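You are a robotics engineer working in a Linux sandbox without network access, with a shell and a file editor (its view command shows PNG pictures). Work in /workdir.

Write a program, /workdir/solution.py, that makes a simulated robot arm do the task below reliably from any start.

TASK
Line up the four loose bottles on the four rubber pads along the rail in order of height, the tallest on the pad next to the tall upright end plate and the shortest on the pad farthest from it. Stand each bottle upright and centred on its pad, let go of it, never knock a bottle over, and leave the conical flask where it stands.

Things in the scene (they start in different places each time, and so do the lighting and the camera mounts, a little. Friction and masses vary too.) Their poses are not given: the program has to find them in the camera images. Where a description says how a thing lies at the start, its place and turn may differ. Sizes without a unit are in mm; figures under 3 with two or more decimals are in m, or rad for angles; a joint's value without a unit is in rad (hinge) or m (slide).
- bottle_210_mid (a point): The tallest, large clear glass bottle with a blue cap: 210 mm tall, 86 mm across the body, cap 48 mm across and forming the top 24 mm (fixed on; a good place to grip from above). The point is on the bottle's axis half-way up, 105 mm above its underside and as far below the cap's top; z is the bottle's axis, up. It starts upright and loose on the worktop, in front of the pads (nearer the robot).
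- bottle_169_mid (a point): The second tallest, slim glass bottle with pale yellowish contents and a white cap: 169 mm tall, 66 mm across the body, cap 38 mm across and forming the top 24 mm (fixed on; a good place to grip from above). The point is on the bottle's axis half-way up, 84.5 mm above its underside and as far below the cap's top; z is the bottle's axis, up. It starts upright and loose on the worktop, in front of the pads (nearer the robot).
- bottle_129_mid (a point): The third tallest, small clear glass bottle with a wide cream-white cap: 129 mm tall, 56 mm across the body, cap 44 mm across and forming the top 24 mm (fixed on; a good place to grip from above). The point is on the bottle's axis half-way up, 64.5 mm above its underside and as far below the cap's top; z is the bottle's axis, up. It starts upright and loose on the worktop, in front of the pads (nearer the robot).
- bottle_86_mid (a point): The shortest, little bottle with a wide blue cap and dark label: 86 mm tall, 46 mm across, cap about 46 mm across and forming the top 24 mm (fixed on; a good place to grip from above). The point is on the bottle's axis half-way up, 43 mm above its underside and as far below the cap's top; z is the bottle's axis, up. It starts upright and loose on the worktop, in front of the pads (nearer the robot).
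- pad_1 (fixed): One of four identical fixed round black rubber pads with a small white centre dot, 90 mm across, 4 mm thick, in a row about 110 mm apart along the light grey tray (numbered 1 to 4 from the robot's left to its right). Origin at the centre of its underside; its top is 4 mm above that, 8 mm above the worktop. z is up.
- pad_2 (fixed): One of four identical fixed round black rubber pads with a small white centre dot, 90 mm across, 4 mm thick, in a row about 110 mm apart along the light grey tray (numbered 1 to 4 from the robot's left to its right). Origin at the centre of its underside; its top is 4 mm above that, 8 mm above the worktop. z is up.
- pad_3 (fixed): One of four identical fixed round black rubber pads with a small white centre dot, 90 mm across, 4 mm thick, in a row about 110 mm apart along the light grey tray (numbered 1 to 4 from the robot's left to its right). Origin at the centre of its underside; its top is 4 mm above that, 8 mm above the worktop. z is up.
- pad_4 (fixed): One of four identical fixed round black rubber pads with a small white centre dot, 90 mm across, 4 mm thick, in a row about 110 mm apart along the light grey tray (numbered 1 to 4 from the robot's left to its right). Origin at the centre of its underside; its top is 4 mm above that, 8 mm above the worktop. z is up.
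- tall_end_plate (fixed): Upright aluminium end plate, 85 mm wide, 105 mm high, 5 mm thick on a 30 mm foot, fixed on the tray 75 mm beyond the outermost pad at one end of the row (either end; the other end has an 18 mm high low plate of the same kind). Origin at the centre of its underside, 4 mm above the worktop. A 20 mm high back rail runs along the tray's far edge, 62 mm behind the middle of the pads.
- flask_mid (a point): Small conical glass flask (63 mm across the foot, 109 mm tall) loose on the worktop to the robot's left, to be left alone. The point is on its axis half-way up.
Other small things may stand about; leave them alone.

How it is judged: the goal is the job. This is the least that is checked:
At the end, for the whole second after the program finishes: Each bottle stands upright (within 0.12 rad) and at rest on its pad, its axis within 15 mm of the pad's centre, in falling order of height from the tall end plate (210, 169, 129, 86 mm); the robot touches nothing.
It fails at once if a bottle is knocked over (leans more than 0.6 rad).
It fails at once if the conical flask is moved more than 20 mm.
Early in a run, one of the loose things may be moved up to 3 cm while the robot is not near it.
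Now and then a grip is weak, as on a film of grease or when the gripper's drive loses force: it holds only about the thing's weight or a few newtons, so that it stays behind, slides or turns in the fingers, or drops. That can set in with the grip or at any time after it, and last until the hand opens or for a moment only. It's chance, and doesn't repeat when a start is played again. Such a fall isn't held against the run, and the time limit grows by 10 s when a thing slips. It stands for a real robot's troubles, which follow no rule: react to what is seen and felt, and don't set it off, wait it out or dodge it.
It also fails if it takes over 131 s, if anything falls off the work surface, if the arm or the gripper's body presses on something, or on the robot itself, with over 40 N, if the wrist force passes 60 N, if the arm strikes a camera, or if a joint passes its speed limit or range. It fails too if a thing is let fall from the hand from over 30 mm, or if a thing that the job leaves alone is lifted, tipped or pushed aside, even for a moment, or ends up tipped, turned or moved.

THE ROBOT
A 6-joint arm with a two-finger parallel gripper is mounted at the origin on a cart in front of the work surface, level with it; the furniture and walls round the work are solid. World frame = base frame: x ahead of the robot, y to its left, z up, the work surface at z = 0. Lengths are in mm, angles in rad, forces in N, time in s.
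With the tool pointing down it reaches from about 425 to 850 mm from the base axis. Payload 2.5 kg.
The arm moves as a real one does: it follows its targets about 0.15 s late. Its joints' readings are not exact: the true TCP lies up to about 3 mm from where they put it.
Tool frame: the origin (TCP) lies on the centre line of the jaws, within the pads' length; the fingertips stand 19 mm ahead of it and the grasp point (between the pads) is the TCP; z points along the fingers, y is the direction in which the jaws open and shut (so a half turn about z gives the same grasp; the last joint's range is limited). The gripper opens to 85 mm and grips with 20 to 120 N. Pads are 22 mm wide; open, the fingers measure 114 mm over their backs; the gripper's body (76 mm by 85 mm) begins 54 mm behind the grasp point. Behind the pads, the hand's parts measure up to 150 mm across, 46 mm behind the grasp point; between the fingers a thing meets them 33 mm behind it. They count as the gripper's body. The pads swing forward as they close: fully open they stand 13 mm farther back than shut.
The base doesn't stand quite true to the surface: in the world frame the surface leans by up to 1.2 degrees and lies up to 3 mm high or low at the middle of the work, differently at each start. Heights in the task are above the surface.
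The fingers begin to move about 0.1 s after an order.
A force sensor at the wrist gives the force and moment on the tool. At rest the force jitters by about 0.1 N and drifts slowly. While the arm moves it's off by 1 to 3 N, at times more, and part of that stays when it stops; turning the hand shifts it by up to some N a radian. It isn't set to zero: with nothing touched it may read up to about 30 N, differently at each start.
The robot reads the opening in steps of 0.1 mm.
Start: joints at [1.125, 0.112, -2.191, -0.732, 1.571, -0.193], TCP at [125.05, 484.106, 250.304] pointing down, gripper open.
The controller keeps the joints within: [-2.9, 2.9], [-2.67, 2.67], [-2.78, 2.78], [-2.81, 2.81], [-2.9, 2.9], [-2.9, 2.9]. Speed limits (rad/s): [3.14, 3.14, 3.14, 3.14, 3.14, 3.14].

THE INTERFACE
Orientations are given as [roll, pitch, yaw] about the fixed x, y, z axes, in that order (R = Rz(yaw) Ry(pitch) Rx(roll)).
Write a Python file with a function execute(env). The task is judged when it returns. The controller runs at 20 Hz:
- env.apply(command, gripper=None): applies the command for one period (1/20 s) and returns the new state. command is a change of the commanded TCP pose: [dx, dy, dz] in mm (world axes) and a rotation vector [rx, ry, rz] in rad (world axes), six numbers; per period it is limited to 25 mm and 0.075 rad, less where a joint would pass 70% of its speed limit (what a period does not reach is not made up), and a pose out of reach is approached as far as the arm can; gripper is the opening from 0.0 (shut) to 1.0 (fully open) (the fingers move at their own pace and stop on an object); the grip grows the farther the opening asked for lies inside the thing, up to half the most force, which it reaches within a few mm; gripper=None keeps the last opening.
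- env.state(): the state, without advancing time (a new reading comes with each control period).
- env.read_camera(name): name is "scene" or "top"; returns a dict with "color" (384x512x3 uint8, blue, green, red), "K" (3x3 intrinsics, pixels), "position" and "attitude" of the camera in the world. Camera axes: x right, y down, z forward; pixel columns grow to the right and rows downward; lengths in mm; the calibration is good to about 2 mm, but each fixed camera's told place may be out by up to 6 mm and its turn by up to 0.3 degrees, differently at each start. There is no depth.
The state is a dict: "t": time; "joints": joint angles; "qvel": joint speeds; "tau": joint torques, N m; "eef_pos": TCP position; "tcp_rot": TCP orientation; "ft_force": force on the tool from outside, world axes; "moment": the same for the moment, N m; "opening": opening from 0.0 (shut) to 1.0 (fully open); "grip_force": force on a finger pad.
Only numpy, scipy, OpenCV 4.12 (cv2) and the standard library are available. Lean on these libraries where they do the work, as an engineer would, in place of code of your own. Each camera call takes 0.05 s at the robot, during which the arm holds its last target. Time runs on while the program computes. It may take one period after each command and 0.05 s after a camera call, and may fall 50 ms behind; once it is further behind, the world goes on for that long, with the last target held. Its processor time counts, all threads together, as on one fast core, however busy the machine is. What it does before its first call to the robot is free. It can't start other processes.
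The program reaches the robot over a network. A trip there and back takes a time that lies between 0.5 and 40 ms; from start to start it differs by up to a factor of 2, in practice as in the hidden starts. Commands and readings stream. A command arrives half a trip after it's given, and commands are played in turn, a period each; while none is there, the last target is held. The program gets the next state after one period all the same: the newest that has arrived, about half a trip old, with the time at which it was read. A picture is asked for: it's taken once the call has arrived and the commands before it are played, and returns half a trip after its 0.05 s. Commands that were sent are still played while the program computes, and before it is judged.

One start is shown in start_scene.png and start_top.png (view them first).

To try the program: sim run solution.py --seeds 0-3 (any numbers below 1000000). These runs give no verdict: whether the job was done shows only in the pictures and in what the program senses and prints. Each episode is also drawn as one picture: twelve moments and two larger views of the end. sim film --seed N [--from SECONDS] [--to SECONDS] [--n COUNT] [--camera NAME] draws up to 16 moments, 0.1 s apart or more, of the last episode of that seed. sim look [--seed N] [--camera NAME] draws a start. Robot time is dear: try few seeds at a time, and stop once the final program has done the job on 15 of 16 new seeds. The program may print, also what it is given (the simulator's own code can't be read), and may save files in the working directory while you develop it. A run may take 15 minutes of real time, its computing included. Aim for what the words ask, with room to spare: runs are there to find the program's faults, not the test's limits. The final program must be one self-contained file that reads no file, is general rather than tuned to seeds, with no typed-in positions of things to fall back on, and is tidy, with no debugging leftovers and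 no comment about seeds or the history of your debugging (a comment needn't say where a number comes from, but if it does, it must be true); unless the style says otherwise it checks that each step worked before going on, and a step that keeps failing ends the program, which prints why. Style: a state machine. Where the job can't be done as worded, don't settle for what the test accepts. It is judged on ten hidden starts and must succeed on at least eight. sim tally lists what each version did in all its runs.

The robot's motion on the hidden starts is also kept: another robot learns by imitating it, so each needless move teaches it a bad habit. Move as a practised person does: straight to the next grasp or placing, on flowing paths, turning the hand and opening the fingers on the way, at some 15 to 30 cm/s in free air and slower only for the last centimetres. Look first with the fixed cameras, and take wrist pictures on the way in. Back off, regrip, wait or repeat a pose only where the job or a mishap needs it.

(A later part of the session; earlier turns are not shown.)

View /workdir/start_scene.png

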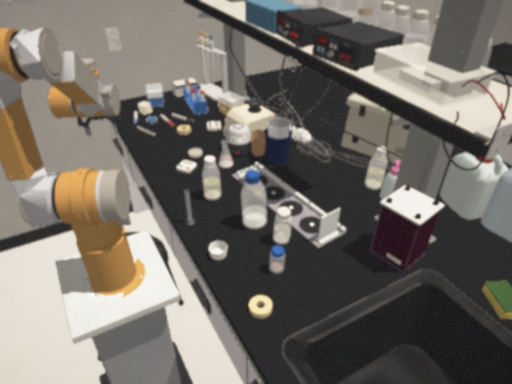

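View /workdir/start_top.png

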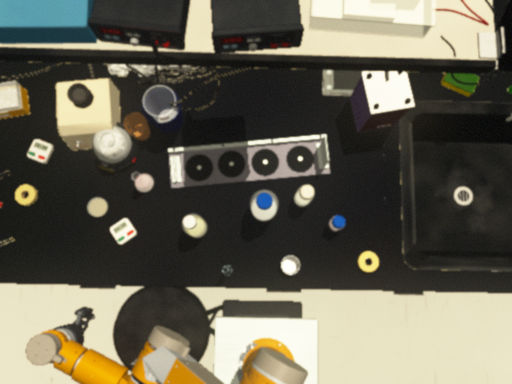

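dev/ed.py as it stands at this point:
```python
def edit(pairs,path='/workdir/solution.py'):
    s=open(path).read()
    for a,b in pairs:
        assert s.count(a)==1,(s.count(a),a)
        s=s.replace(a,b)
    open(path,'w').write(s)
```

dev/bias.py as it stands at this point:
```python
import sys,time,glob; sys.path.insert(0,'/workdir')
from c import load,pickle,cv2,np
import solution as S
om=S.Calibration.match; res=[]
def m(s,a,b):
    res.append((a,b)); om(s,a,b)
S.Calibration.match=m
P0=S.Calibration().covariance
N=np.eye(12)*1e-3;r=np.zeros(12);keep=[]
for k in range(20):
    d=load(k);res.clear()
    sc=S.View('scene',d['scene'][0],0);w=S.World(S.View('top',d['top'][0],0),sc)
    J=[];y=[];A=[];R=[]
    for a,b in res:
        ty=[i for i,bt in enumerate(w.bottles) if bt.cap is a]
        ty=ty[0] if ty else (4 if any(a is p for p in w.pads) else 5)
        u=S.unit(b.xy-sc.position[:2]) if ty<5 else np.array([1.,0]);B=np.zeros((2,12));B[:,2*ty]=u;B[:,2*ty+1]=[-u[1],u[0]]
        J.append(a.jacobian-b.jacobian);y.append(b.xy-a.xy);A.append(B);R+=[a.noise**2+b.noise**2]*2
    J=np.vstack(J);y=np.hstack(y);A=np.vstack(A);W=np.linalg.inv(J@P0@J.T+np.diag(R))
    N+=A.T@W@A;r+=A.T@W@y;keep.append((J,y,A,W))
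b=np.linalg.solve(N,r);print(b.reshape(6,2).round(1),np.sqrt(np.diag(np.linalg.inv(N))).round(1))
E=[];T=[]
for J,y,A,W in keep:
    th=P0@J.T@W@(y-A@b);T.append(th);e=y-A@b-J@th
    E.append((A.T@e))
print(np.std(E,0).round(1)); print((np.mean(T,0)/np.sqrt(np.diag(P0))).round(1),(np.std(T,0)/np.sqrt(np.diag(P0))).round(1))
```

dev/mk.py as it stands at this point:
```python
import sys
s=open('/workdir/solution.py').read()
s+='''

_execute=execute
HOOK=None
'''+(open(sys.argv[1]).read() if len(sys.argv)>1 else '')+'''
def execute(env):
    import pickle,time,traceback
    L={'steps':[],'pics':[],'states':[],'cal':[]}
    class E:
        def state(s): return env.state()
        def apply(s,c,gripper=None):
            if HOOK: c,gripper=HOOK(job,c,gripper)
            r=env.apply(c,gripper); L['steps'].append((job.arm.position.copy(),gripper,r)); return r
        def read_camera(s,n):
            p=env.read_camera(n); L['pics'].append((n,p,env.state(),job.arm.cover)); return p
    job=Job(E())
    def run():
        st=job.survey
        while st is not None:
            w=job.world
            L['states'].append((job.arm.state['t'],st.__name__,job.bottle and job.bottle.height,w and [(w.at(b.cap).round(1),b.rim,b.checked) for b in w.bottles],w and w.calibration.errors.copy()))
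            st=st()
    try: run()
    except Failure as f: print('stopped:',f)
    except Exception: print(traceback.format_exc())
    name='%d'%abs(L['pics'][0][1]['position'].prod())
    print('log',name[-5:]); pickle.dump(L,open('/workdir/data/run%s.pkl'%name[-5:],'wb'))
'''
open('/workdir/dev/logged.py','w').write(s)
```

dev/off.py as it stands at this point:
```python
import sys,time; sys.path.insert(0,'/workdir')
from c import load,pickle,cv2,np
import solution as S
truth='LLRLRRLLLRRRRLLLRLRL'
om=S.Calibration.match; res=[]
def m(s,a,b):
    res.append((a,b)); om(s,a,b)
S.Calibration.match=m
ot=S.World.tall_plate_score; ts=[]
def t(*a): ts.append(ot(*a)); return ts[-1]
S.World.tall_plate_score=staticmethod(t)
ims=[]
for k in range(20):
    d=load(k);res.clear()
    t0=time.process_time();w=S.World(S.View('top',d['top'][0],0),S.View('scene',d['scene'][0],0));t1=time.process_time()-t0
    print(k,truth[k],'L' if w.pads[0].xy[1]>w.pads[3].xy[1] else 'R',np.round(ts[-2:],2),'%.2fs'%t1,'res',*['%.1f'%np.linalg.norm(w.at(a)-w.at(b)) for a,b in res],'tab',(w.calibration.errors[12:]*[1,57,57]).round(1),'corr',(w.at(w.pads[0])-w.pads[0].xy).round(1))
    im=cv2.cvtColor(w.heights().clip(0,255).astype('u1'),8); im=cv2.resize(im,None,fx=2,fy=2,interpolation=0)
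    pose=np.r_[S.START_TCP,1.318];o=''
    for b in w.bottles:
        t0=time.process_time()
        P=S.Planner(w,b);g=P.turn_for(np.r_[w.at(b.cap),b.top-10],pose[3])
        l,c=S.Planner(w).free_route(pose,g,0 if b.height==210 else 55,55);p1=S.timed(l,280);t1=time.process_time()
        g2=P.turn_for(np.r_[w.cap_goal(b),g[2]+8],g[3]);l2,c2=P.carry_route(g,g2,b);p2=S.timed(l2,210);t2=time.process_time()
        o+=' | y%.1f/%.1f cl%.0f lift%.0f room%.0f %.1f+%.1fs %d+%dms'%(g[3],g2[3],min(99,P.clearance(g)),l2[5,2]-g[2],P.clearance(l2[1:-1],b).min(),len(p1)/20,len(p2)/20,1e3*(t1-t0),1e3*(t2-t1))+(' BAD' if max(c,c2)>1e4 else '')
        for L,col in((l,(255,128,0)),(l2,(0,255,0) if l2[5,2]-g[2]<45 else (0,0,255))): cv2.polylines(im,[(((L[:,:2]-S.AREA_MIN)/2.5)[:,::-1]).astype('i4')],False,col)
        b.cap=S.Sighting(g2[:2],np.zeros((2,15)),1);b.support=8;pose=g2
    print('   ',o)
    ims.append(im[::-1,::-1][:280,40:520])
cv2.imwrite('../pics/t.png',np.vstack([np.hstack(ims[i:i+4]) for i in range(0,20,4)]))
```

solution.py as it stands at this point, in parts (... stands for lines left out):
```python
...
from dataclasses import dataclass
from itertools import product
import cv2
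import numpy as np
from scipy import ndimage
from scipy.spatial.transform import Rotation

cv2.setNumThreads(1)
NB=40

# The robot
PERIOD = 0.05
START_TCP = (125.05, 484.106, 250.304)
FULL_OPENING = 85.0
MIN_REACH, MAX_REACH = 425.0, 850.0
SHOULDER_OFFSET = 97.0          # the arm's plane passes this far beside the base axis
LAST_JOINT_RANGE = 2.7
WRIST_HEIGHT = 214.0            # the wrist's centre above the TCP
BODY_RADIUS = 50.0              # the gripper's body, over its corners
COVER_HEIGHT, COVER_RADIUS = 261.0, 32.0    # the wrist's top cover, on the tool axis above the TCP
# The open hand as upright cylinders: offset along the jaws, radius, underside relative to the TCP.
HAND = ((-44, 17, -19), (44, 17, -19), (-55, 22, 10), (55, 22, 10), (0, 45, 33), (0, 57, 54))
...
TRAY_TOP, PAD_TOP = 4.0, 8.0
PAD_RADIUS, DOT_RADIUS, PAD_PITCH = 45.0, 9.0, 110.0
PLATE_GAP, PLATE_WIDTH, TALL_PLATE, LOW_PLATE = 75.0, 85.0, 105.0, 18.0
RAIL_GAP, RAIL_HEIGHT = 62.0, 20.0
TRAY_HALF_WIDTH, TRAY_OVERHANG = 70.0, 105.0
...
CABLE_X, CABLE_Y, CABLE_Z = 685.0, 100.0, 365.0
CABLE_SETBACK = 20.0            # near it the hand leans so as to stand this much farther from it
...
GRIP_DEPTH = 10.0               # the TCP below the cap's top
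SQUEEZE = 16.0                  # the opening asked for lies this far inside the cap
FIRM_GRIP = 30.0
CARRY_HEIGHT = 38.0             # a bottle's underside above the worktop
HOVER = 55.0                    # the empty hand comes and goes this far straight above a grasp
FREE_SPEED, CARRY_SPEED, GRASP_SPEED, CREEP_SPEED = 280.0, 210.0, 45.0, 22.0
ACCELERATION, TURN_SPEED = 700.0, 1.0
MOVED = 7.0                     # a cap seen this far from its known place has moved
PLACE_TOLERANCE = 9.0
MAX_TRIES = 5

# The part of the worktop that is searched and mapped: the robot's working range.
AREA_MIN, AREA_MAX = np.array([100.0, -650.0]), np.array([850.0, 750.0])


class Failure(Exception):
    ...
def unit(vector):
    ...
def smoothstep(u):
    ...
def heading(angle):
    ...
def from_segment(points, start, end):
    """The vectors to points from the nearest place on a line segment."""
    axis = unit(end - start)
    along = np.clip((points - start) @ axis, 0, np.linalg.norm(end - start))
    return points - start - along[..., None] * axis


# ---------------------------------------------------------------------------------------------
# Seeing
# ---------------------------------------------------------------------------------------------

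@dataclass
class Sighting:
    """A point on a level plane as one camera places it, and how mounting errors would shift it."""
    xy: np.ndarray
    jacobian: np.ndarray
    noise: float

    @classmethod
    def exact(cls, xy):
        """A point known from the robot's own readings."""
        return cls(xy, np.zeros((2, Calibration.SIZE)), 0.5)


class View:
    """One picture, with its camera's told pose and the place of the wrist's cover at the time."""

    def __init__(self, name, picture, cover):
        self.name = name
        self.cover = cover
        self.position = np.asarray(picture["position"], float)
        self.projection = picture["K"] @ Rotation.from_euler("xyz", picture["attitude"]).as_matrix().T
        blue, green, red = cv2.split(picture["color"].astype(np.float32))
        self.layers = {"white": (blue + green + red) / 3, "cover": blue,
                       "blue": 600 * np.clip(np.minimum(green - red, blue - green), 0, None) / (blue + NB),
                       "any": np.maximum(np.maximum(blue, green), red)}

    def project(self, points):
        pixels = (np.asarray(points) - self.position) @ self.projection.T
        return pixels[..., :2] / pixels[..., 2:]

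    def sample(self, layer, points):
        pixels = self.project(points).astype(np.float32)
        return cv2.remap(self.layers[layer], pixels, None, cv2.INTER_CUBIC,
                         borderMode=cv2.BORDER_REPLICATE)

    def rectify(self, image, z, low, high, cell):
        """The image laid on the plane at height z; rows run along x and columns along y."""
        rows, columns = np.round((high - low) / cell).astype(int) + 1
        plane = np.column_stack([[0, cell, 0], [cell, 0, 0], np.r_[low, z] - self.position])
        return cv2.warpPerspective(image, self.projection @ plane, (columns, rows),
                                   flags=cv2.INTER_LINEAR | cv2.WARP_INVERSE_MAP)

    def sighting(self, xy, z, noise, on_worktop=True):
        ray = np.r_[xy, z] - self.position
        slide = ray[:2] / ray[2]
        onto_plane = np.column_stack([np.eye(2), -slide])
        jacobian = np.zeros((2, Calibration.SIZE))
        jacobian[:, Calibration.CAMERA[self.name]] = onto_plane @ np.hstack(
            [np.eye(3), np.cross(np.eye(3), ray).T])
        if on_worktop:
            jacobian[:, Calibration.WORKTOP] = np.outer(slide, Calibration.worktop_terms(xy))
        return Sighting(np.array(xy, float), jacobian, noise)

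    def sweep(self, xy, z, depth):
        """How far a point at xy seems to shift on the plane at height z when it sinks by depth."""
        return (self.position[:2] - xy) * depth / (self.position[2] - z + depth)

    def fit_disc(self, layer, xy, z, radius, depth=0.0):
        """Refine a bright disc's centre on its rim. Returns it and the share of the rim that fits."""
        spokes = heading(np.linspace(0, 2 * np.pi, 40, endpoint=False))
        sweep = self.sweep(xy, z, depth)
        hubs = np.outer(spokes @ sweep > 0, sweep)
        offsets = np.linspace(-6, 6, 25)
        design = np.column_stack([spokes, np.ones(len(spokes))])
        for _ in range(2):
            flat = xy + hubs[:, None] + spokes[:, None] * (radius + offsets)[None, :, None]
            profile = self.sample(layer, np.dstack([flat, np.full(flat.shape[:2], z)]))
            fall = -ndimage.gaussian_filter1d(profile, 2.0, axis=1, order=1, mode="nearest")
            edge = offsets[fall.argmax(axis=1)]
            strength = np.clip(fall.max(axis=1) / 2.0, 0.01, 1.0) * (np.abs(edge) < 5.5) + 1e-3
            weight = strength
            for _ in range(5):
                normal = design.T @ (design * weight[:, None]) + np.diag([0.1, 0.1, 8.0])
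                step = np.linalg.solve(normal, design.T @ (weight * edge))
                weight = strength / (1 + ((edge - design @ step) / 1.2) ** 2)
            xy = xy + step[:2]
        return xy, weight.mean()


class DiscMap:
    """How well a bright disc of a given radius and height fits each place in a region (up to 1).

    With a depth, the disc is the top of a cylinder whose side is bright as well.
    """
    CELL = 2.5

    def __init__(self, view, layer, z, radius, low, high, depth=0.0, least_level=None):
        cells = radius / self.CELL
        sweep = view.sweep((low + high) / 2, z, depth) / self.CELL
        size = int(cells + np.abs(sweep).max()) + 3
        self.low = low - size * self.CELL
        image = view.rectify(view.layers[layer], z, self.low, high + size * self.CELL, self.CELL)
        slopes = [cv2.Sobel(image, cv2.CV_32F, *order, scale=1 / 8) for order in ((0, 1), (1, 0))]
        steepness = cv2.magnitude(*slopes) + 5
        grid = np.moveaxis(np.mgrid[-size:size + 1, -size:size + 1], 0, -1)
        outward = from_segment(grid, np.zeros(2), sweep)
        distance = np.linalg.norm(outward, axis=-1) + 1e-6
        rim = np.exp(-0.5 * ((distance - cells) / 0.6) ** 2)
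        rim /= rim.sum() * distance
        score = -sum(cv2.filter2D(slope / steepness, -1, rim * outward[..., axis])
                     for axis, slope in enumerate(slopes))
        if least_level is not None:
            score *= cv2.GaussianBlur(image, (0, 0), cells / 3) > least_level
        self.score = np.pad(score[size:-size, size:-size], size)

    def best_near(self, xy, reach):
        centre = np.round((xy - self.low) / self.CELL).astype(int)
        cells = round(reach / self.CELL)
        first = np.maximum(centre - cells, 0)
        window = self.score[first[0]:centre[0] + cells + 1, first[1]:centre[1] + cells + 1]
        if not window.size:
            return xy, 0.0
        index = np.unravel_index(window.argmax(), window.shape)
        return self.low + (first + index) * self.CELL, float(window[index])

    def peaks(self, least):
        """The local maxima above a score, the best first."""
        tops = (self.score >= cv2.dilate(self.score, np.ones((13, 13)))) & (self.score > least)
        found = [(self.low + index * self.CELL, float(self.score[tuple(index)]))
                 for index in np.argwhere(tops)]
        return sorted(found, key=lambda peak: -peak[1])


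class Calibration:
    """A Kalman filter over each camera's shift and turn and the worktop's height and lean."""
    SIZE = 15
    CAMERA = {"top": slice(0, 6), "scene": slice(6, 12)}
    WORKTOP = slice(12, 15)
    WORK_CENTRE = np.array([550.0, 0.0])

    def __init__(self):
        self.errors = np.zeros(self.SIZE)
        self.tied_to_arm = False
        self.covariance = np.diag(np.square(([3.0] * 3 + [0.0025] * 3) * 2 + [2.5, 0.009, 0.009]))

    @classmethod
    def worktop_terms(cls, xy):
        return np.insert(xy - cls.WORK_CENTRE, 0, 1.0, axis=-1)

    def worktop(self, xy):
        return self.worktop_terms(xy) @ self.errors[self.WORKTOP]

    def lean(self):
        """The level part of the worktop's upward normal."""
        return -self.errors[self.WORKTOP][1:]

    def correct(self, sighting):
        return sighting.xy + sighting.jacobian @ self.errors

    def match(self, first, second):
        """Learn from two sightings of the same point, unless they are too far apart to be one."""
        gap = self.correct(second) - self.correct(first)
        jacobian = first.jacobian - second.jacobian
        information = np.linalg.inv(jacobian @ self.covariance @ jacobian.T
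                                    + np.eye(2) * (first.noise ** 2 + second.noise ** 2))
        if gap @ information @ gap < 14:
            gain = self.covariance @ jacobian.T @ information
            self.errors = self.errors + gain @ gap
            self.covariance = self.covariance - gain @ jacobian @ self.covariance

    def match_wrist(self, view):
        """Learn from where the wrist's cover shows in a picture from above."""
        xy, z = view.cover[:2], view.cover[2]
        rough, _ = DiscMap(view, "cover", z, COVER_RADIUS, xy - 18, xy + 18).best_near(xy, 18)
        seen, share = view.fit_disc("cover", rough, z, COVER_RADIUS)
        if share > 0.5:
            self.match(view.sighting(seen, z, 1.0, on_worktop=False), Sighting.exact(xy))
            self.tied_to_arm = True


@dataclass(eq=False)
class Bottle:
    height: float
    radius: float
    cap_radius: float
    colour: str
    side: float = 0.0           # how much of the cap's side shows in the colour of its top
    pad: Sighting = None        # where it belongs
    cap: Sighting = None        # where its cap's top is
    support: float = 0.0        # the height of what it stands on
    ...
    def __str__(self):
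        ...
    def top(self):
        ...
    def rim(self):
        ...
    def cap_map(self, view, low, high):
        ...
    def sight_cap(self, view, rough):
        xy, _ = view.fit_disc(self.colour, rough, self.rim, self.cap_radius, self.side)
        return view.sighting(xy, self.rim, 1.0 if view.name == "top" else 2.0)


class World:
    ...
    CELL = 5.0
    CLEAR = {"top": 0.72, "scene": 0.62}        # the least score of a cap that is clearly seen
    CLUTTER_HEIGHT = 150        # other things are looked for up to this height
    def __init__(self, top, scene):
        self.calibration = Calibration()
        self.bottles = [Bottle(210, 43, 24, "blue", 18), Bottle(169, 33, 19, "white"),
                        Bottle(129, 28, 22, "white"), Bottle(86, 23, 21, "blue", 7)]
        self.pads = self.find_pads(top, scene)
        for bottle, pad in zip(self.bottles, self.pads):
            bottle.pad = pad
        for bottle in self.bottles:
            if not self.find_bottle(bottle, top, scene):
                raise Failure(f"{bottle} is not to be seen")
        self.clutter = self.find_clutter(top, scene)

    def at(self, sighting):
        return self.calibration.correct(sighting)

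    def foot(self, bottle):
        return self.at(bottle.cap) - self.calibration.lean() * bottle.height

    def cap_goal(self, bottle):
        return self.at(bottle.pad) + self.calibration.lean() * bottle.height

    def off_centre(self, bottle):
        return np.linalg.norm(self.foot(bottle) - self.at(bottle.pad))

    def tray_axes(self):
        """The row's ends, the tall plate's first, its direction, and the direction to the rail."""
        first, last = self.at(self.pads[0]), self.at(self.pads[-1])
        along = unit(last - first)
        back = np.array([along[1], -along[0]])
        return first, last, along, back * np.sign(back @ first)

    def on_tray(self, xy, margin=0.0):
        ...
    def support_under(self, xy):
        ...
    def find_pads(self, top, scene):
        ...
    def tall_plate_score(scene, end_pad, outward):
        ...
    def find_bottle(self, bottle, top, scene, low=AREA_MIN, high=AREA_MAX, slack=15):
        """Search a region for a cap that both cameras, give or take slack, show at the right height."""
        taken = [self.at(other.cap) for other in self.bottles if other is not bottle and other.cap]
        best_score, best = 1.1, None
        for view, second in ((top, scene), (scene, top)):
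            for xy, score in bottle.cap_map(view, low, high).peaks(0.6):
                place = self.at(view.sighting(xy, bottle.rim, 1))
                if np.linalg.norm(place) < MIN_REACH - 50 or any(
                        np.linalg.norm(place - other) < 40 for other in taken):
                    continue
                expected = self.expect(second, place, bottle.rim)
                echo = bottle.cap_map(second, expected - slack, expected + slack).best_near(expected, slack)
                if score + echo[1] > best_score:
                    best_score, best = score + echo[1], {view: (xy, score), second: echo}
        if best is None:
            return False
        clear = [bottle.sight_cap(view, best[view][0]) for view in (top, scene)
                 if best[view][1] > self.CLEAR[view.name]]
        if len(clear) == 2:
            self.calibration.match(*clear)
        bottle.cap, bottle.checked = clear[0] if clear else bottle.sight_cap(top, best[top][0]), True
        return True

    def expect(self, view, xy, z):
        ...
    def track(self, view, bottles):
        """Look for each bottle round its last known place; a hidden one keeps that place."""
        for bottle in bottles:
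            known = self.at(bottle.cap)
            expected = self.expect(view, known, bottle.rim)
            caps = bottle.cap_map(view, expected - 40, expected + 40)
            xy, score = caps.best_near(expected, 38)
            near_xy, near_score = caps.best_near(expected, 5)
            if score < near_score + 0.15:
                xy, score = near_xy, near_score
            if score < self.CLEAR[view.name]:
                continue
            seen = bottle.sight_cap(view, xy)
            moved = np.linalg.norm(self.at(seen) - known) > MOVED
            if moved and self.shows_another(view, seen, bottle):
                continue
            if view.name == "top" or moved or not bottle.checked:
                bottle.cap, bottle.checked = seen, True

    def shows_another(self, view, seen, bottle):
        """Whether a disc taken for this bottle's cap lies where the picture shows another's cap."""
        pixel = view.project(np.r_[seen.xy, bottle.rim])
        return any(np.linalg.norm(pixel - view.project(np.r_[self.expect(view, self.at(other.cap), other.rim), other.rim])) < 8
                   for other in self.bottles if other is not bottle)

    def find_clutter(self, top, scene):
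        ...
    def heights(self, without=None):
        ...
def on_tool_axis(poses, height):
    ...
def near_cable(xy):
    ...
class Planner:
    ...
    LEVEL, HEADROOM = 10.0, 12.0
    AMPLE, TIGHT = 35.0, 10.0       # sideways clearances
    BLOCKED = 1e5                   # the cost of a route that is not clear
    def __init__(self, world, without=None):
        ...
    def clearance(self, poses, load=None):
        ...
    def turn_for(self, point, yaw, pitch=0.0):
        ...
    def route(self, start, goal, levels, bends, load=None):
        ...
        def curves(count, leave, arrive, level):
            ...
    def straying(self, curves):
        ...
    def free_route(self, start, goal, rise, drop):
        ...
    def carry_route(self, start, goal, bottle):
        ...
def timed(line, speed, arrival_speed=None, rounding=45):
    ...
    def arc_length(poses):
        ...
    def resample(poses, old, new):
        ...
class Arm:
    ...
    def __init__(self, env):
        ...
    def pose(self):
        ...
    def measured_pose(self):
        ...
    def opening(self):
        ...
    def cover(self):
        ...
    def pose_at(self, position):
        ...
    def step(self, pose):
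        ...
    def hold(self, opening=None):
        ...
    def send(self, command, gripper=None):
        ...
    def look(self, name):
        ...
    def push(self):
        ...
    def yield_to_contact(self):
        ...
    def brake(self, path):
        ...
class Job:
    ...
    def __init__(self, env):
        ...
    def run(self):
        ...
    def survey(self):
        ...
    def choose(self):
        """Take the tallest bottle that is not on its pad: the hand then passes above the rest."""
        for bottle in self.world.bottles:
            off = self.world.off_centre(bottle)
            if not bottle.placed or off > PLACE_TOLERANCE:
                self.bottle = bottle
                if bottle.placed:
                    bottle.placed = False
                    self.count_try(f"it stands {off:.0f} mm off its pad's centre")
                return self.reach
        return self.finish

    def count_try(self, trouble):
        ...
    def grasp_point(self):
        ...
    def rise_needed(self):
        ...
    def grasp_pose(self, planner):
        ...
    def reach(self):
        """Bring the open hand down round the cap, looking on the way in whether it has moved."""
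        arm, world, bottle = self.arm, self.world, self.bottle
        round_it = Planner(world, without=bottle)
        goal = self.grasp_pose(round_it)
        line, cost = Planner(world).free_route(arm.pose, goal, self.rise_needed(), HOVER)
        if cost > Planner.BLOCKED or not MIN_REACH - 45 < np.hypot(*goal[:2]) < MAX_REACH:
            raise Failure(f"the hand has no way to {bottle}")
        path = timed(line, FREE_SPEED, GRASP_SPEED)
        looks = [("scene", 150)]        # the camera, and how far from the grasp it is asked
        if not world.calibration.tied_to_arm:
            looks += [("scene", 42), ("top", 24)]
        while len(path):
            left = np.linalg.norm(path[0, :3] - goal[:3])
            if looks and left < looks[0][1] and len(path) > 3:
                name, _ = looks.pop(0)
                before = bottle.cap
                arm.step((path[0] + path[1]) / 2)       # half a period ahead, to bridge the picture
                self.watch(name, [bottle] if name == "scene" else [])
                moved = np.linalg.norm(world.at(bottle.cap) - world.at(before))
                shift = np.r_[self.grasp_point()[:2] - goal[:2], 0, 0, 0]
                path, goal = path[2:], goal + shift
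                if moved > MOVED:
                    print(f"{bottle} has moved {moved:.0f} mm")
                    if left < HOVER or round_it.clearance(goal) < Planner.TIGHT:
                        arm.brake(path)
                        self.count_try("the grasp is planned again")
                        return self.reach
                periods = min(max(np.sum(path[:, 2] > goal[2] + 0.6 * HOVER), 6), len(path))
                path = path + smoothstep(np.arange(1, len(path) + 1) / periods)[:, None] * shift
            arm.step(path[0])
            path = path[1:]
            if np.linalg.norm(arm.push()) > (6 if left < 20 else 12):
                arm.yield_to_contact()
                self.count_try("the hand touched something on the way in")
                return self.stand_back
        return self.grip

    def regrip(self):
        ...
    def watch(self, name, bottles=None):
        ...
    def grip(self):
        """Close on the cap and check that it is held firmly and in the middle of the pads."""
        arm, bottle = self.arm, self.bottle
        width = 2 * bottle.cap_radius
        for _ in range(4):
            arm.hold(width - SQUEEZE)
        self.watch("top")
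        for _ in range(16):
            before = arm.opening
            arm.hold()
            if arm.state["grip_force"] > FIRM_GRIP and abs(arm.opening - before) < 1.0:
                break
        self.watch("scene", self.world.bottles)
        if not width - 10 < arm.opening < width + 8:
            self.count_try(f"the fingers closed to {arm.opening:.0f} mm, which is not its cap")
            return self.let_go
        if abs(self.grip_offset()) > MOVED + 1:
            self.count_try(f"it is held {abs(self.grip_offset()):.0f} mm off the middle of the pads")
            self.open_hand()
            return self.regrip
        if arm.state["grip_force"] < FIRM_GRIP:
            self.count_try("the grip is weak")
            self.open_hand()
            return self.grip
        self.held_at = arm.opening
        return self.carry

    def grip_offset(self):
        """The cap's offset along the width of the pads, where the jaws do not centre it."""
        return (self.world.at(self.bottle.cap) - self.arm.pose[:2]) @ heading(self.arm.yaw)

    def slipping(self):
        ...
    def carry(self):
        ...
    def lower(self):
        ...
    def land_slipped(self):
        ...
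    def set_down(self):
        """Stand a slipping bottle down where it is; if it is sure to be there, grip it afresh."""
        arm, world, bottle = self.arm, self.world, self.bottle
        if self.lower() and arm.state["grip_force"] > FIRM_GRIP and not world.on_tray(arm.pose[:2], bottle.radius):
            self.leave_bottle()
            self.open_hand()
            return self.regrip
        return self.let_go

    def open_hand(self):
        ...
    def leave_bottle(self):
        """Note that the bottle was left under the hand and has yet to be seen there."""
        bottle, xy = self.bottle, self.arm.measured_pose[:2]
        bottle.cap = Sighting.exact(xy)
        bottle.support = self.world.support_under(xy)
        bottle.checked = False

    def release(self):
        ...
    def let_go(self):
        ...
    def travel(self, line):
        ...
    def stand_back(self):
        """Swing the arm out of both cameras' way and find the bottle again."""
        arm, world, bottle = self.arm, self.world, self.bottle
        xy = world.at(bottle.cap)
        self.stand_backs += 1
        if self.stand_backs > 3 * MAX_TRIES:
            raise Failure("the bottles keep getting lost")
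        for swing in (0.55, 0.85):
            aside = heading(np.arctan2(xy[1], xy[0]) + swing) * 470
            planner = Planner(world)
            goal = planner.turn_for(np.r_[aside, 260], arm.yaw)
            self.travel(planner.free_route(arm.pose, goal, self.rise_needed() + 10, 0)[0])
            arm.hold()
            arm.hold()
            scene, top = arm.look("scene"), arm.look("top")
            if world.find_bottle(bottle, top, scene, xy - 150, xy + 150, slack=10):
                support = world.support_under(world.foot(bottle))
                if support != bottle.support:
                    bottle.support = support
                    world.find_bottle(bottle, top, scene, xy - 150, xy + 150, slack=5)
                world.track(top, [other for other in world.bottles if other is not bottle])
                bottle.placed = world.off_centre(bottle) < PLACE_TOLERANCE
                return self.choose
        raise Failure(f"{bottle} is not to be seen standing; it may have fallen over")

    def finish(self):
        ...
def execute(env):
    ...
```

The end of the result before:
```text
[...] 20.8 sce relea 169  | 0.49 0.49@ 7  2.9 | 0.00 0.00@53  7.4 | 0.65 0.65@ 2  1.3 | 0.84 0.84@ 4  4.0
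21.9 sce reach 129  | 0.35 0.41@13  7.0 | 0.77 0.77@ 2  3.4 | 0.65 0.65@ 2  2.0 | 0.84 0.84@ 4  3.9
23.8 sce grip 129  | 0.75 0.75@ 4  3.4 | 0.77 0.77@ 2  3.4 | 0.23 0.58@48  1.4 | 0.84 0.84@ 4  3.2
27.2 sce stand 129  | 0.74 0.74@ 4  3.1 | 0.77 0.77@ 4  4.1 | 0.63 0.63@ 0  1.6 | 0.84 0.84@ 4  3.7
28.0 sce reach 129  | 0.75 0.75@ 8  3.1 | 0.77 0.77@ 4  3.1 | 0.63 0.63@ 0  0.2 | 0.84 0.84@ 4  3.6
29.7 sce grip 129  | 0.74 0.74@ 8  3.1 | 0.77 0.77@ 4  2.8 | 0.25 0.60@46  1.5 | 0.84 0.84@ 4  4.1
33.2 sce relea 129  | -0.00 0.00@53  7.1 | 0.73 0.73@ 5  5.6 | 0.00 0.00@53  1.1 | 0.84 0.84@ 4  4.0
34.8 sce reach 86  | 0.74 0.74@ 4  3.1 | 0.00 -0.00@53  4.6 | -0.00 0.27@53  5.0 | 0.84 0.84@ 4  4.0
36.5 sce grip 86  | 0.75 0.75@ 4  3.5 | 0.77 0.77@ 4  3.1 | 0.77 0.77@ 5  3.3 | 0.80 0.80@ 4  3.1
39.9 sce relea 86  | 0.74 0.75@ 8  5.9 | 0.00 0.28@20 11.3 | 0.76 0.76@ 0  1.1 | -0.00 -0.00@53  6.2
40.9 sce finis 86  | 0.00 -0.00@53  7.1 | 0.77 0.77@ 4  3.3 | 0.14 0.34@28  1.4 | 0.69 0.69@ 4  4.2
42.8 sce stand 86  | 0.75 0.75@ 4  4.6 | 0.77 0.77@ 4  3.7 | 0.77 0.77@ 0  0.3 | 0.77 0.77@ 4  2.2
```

```bash
cd /workdir/dev; cat > e3.py <<'E'
from ed import edit
s=open('/workdir/solution.py').read()
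def between(a,b): i=s.index(a); return s[i:s.index(b,i)]
edit([
("NB=40\n",""),("(blue + NB)","(blue + 60)"),
('"blue", 18)','"blue", 21)'),('"blue", 7)','"blue", 4)'),
("MOVED = 7.0 ","MOVED = 8.0 "),
("PLACE_TOLERANCE = 9.0\n",""),
("    support: float","    overhead: Sighting = None   # the same, as last seen by the top camera, which is the more exact\n    support: float"),
("""        return view.sighting(xy, self.rim, 1.0 if view.name == "top" else 2.0)
""","""        return view.sighting(xy, self.rim, 1.0 if view.name == "top" else 2.0)
"""),
("""        clear = [bottle.sight_cap(view, best[view][0]) for view in (top, scene)
                 if best[view][1] > self.CLEAR[view.name]]
        if len(clear) == 2:
            self.calibration.match(*clear)
        bottle.cap, bottle.checked = clear[0] if clear else bottle.sight_cap(top, best[top][0]), True
        return True
""","""        above, oblique = (bottle.sight_cap(view, best[view][0]) for view in (top, scene))
        clear_above, clear_oblique = (best[view][1] > self.CLEAR[view.name] for view in (top, scene))
        if clear_above and clear_oblique:
            self.calibration.match(above, oblique)
        bottle.overhead = above if clear_above or not clear_oblique else None
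        bottle.cap, bottle.checked = bottle.overhead or oblique, True
        return True
"""),
("""        for bottle in bottles:
            known = self.at(bottle.cap)
""","""        for bottle in bottles:
            if view.name == "scene" and bottle.placed and bottle.overhead:
                continue
            known = self.at(bottle.cap)
"""),
(between("            moved = np.linalg.norm(self.at(seen) - known)","    def shows_another"),'''            if self.apart(seen, bottle.cap) > MOVED and self.shows_another(view, seen, bottle):
                continue
            if view.name == "top":
                bottle.overhead = seen
            elif bottle.overhead and self.apart(seen, bottle.overhead) < MOVED:
                seen = bottle.overhead
            bottle.cap, bottle.checked = seen, True

'''),
("    def foot(self","""    def apart(self, first, second):
        return np.linalg.norm(self.at(first) - self.at(second))

    def foot(self"""),
("    def tray_axes(self):",'''    def centred(self, bottle):
        """Whether the bottle is on the middle of its pad, as far as its sighting can tell."""
        return self.off_centre(bottle) < 6 + 3 * max(bottle.cap.noise, 1.0)

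    def tray_axes(self):'''),
("""            off = self.world.off_centre(bottle)
            if not bottle.placed or off > PLACE_TOLERANCE:
""","""            if not (bottle.placed and self.world.centred(bottle)):
"""),
("it stands {off:.0f} mm","it stands {self.world.off_centre(bottle):.0f} mm"),
("world.off_centre(bottle) < PLACE_TOLERANCE","world.centred(bottle)"),
("np.linalg.norm(world.at(bottle.cap) - world.at(before))","world.apart(bottle.cap, before)"),
("""        self.watch("scene", self.world.bottles)
""","""        aimed_at = bottle.cap
        self.watch("scene", self.world.bottles)
"""),
("> MOVED + 1:","> PAD_HALF_WIDTH:"),
("""            return self.regrip
        if arm.state["grip_force"] < FIRM_GRIP:""","""            return self.regrip
        bottle.cap = aimed_at           # half hidden by the fingers, it was only seen roughly
        if arm.state["grip_force"] < FIRM_GRIP:"""),
("FULL_OPENING = 85.0\n","FULL_OPENING, FINGER_HALF_WIDTH = 85.0, 11.0\n"),
("        bottle.cap = Sighting.exact(xy)\n","        bottle.cap, bottle.overhead = Sighting.exact(xy), None\n"),
])
s=open('/workdir/solution.py').read().replace('PAD_HALF_WIDTH','FINGER_HALF_WIDTH').replace('middle of the pads','middle of the fingers').replace("width of the pads","width of the fingers");open('/workdir/solution.py','w').write(s)
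E
python3 e3.py; python3 bias.py | head -7 | tr '\n' ' '; python3 - <<'E'
s=open('off.py').read()
s=s.replace("np.r_[S.START_TCP,1.318]","np.r_[S.START_TCP,1.318,0]").replace("g=P.turn_for(np.r_[w.at(b.cap),b.top-10],pose[3])","J=S.Job.__new__(S.Job);J.world=w;J.bottle=b;J.arm=type('A',(),{'yaw':pose[3]});g=J.grasp_pose(P)").replace("g[2]+8],g[3])","g[2]+8],g[3],g[4])").replace("S.timed(l,280)","S.timed(l,280,45)").replace("S.timed(l2,210)","S.timed(l2,210,22)").replace("y%.1f/%.1f cl%.0f","y%.1f/%.1f p%.2f cl%.0f/%.0f").replace("g[3],g2[3],min(99,P.clearance(g)),","g[3],g2[3],g[4],min(99,P.clearance(g)),min(99,P.clearance(g2)),")
open('off.py','w').write(s)
E
python3 off.py | sed 's/ [0-9]*+[0-9]*ms//g'; cd ..; python3 dev/mk.py; sim run dev/logged.py --seeds 1-3
```

```text
[[-0.1  1.2]  [-0.1  0.3]  [ 0.4  0.9]  [ 2.2  1.1]  [ 1.2 -0.3]  [ 0.   0. ]] [ 1.9  1.5  1.8  1.5  1.8  1.5  1.7  1.5  1.8  1.5 31.6 31.6] [1.9 1.6 1.2 1.1 1.  0.8 1.3 1.3 1.  0.9 0.  0. ] 0 L L [0.26 0.77] 0.35s res 1.6 0.7 1.3 0.7 4.4 2.2 2.4 2.3 tab [ 0.4 -0.6 -0. ] corr [ 3.8 -5.3]
     | y0.7/0.0 p-0.18 cl99/99 lift38 room11 3.2+2.2s | y0.0/0.9 p0.00 cl99/30 lift38 room19 2.8+2.6s | y0.9/0.9 p0.00 cl95/26 lift38 room27 2.5+2.8s | y0.7/0.7 p0.00 cl31/35 lift38 room32 2.8+2.7s
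1 L L [0.2  0.76] 0.22s res 1.0 0.6 0.8 0.4 3.1 1.8 1.8 2.2 tab [ 0.8 -0.4  0.6] corr [-1.9  0.1]
     | y1.3/1.3 p0.00 cl70/99 lift38 room17 2.8+2.2s | y1.3/1.3 p0.00 cl99/20 lift38 room27 2.4+3.0s | y1.3/1.3 p0.00 cl36/40 lift38 room27 2.2+2.0s | y1.3/1.3 p0.00 cl50/28 lift38 room28 2.5+2.5s
2 R R [0.61 0.16] 0.22s res 0.8 0.4 1.2 1.4 1.0 1.8 2.0 4.5 tab [-0.4  0.5 -0.1] corr [-2.5  1.9]
     | y1.3/1.3 p0.00 cl99/99 lift38 room17 3.1+2.5s | y1.3/1.3 p0.00 cl49/20 lift123 room32 2.3+3.1s | y1.3/1.3 p0.00 cl99/25 lift38 room22 2.5+2.2s | y1.2/1.2 p0.00 cl32/35 lift38 room26 2.5+2.7s
3 L L [0.2  0.74] 0.23s res 1.4 0.7 0.2 1.1 2.7 1.5 1.5 3.0 tab [-0.4  0.2  0.7] corr [-5.6  1.5]
     | y0.7/0.0 p-0.18 cl99/99 lift38 room10 3.0+2.1s | y0.0/0.9 p0.00 cl53/25 lift38 room27 2.1+2.5s | y0.9/0.9 p0.00 cl76/35 lift38 room34 2.2+1.9s | y0.3/0.9 p0.00 cl31/33 lift38 room36 2.5+2.4s
4 R R [0.65 0.11] 0.23s res 0.8 0.4 0.5 1.2 1.2 1.5 1.7 0.2 tab [-0.6  0.2  0.7] corr [ 0.7 -2.4]
     | y1.3/1.3 p0.00 cl99/99 lift38 room12 2.4+3.5s | y1.3/1.3 p0.00 cl48/25 lift63 room15 2.2+2.6s | y1.3/1.3 p0.00 cl53/32 lift38 room27 2.2+1.8s | y1.3/1.3 p0.00 cl35/28 lift38 room32 2.5+2.8s
5 R R [0.64 0.16] 0.22s res 1.4 1.2 0.9 1.0 3.6 1.7 0.4 3.0 tab [ 0.9 -0.5 -0.3] corr [ 1.2 -0.7]
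     | y1.3/1.3 p0.00 cl99/99 lift38 room14 2.9+2.8s | y1.3/1.3 p0.00 cl99/21 lift38 room27 2.8+2.5s | y1.3/1.3 p0.00 cl33/30 lift38 room27 2.4+2.6s | y0.7/0.8 p-0.09 cl72/25 lift38 room25 3.8+4.2s
6 L L [0.29 0.76] 0.23s res 0.2 0.4 0.7 0.8 2.0 0.2 0.8 0.9 tab [ 1.7 -0.6  0. ] corr [-0.6  2.2]
     | y1.3/1.3 p0.00 cl99/99 lift38 room12 3.5+2.4s | y1.3/1.3 p0.00 cl92/29 lift38 room21 3.2+3.1s | y1.3/1.3 p0.00 cl59/24 lift38 room28 2.9+3.4s | y1.3/1.3 p0.00 cl99/43 lift38 room30 2.8+3.0s
7 L L [0.19 0.65] 0.22s res 0.8 0.3 1.0 2.1 2.2 0.6 1.7 1.5 tab [-0.6  0.3  0.7] corr [-3.9 -0.2]
     | y1.3/1.3 p0.00 cl89/99 lift38 room17 3.1+2.1s | y1.3/1.3 p0.00 cl99/30 lift38 room22 2.5+2.1s | y1.3/1.3 p0.00 cl99/31 lift38 room31 2.9+2.8s | y0.9/0.9 p0.00 cl29/28 lift38 room27 2.9+3.4s
8 L L [0.25 0.69] 0.22s res 0.8 0.3 1.1 0.3 2.6 1.1 1.3 2.7 tab [-0.2 -0.  -0.4] corr [4.  1.4]
     | y1.3/1.3 p0.00 cl56/99 lift38 room14 3.3+2.5s | y1.3/1.3 p0.00 cl99/22 lift38 room31 2.6+2.3s | y1.3/1.3 p0.00 cl65/36 lift38 room29 2.4+2.7s | y1.3/1.3 p0.00 cl71/27 lift38 room30 2.6+2.6s
9 R R [0.65 0.12] 0.21s res 1.6 1.2 0.2 1.0 4.6 1.1 1.4 3.7 tab [ 0.2 -0.2  0.4] corr [3.2 0.6]
     | y1.3/1.3 p0.00 cl99/99 lift38 room11 3.4+2.1s | y1.3/1.3 p0.00 cl99/25 lift63 room18 2.2+3.4s | y1.3/1.3 p0.00 cl99/35 lift38 room27 2.7+2.5s | y1.3/1.3 p0.00 cl78/28 lift38 room27 2.8+3.4s
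10 R R [0.64 0.08] 0.22s res 0.8 0.2 0.6 1.4 2.2 2.8 0.6 1.5 tab [ 1.  -0.6 -0. ] corr [-4.3  2. ]
     | y1.3/1.3 p0.00 cl99/99 lift63 room28 2.0+5.2s | y1.3/1.3 p0.00 cl99/25 lift38 room27 3.1+3.0s | y0.9/1.1 p0.00 cl25/30 lift123 room28 2.5+3.5s | y1.1/1.1 p0.00 cl33/38 lift38 room32 2.2+2.4s
11 R R [0.65 0.12] 0.22s res 0.8 1.1 1.1 6.1 0.8 2.5 tab [-1.3  0.2 -0.4] corr [1.2 0.8]
     | y1.3/1.3 p0.00 cl99/99 lift38 room12 3.5+2.1s | y1.3/1.3 p0.00 cl68/22 lift63 room34 3.4+3.6s | y1.3/1.3 p0.00 cl73/37 lift38 room20 2.2+1.8s | y1.1/1.1 p0.00 cl37/33 lift38 room32 3.2+3.9s
12 R R [0.66 0.09] 0.21s res 1.4 1.1 0.5 0.8 2.2 2.3 1.9 1.5 tab [-0.9  0.3 -0.5] corr [ 1.5 -0.9]
     | y1.3/1.3 p0.00 cl99/99 lift38 room17 4.0+2.2s | y1.3/1.3 p0.00 cl99/15 lift38 room27 2.4+1.9s | y1.3/1.3 p0.00 cl67/40 lift38 room23 2.9+2.4s | y0.7/-0.8 p-0.09 cl99/29 lift38 room34 2.5+2.8s
13 L L [0.24 0.74] 0.22s res 1.1 0.1 0.8 2.7 0.4 0.8 1.3 tab [-0.4  0.3 -0.4] corr [1.5 2.5]
     | y0.7/0.0 p-0.18 cl99/99 lift38 room12 3.3+2.1s | y0.0/-0.9 p0.00 cl99/25 lift38 room21 2.7+3.7s | y-0.9/-0.9 p0.00 cl57/36 lift38 room24 2.5+2.9s | y-1.3/-1.3 p0.00 cl32/35 lift38 room28 2.9+2.6s
14 L L [0.19 0.77] 0.23s res 1.4 0.5 1.1 0.5 2.3 2.5 1.8 1.7 tab [-0.2 -0.2  0.2] corr [-2.5 -0.1]
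     | y1.3/1.3 p0.00 cl99/99 lift38 room12 3.0+2.1s | y1.3/1.3 p0.00 cl99/25 lift38 room14 2.6+2.3s | y1.3/1.3 p0.00 cl88/42 lift38 room31 2.5+2.6s | y1.3/1.3 p0.00 cl96/33 lift38 room30 2.4+1.9s
15 L L [0.18 0.76] 0.23s res 0.8 0.5 1.8 1.3 1.9 2.2 0.8 3.4 tab [ 1.4 -0.  -0.6] corr [1.9 4.2]
     | y0.7/0.0 p-0.18 cl49/99 lift38 room12 3.6+2.7s | y0.0/0.9 p0.00 cl83/18 lift38 room24 2.4+2.2s | y0.9/0.9 p0.00 cl83/35 lift38 room31 2.4+2.6s | y1.3/1.3 p0.00 cl36/38 lift38 room32 2.4+2.2s
16 R R [0.69 0.11] 0.21s res 0.3 0.3 0.8 1.5 0.9 2.3 0.4 tab [-0.1  0.4  0.7] corr [ 3.8 -0.9]
     | y1.3/1.3 p0.00 cl99/99 lift38 room17 3.9+2.1s | y1.3/1.3 p0.00 cl99/30 lift38 room27 2.5+2.9s | y1.3/1.3 p0.00 cl73/25 lift38 room27 3.0+2.9s | y1.3/1.3 p0.00 cl31/38 lift38 room27 2.1+2.2s
17 L L [0.22 0.75] 0.21s res 0.9 0.8 1.1 2.8 2.4 2.6 1.8 tab [-1.4  0.2  0.7] corr [ 1.6 -2.9]
     | y0.7/0.0 p-0.18 cl54/99 lift38 room16 3.2+2.3s | y-0.7/-0.8 p-0.13 cl99/10 lift38 room13 2.5+2.4s | y0.4/1.0 p0.00 cl32/31 lift38 room30 3.4+3.0s | y1.0/1.0 p0.00 cl57/40 lift38 room30 2.7+2.6s
18 R R [0.53 0.11] 0.21s res 0.7 1.4 0.6 1.3 2.0 2.8 2.1 tab [-0.8  0.4  0.3] corr [ 2.5 -2.6]
     | y1.3/1.3 p0.00 cl99/99 lift38 room17 2.8+2.7s | y1.3/1.3 p0.00 cl75/26 lift38 room23 3.0+2.9s | y1.3/1.3 p0.00 cl51/25 lift123 room28 3.0+4.0s | y0.7/0.4 p-0.09 cl64/28 lift38 room22 2.6+3.0s
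19 L L [0.22 0.77] 0.21s res 0.8 0.2 0.8 1.5 1.2 0.9 1.8 tab [-1.7  0.4  0.5] corr [-6.  -2.8]
     | y1.3/1.3 p0.00 cl99/99 lift38 room14 3.6+2.6s | y1.3/1.3 p0.00 cl99/21 lift38 room26 3.5+3.4s | y1.3/1.3 p0.00 cl76/36 lift38 room18 2.9+3.5s | y1.3/1.3 p0.00 cl58/34 lift38 room28 2.5+2.8s
seed 1: ran (29.92 s, 0.29 s of it while the program computed)
  peaks (forces smoothed over 0.04 s; joint_speed as a share of its limit): {'wrist_N': 15.24, 'joint_speed': 0.36}
  printed:
    the 210 mm bottle: it is held 20 mm off the middle of the fingers (t = 4.3 s)
    done; the bottles are seen 8.3, 8.1, 4.3, 5.5 mm off their pads' centres
    log 21583
seed 2: ran (31.0 s, 0.3 s of it while the program computed)
  peaks (forces smoothed over 0.04 s; joint_speed as a share of its limit): {'wrist_N': 15.42, 'joint_speed': 0.4}
  printed:
    the 86 mm bottle: it slipped (t = 20.8 s)
    done; the bottles are seen 2.6, 0.6, 1.4, 2.5 mm off their pads' centres
    log 47139
seed 3: ran (30.02 s, 0.38 s of it while the program computed)
  peaks (forces smoothed over 0.04 s; joint_speed as a share of its limit): {'wrist_N': 10.06, 'joint_speed': 0.29}
  printed:
    the 169 mm bottle: it is held 25 mm off the middle of the fingers (t = 10.0 s)
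    the 169 mm bottle: the fingers closed to 22 mm, which is not its cap (t = 12.0 s)
    the 210 mm bottle: it stands 19 mm off its pad's centre (t = 14.4 s)
    the 169 mm bottle: it is held 26 mm off the middle of the fingers (t = 21.6 s)
    the 169 mm bottle: the fingers closed to 22 mm, which is not its cap (t = 23.6 s)
    the 169 mm bottle: it is held 27 mm off the middle of the fingers (t = 28.7 s)
    stopped: the 169 mm bottle could not be handled in 5 tries; last, it is held 27 mm off the middle of the fingers
    log 48902
seed 1 drawn, picture: /workdir/pics/film_28_1.png
seed 2 drawn, picture: /workdir/pics/film_28_2.png
seed 3 drawn, picture: /workdir/pics/film_28_3.png
3 run
```

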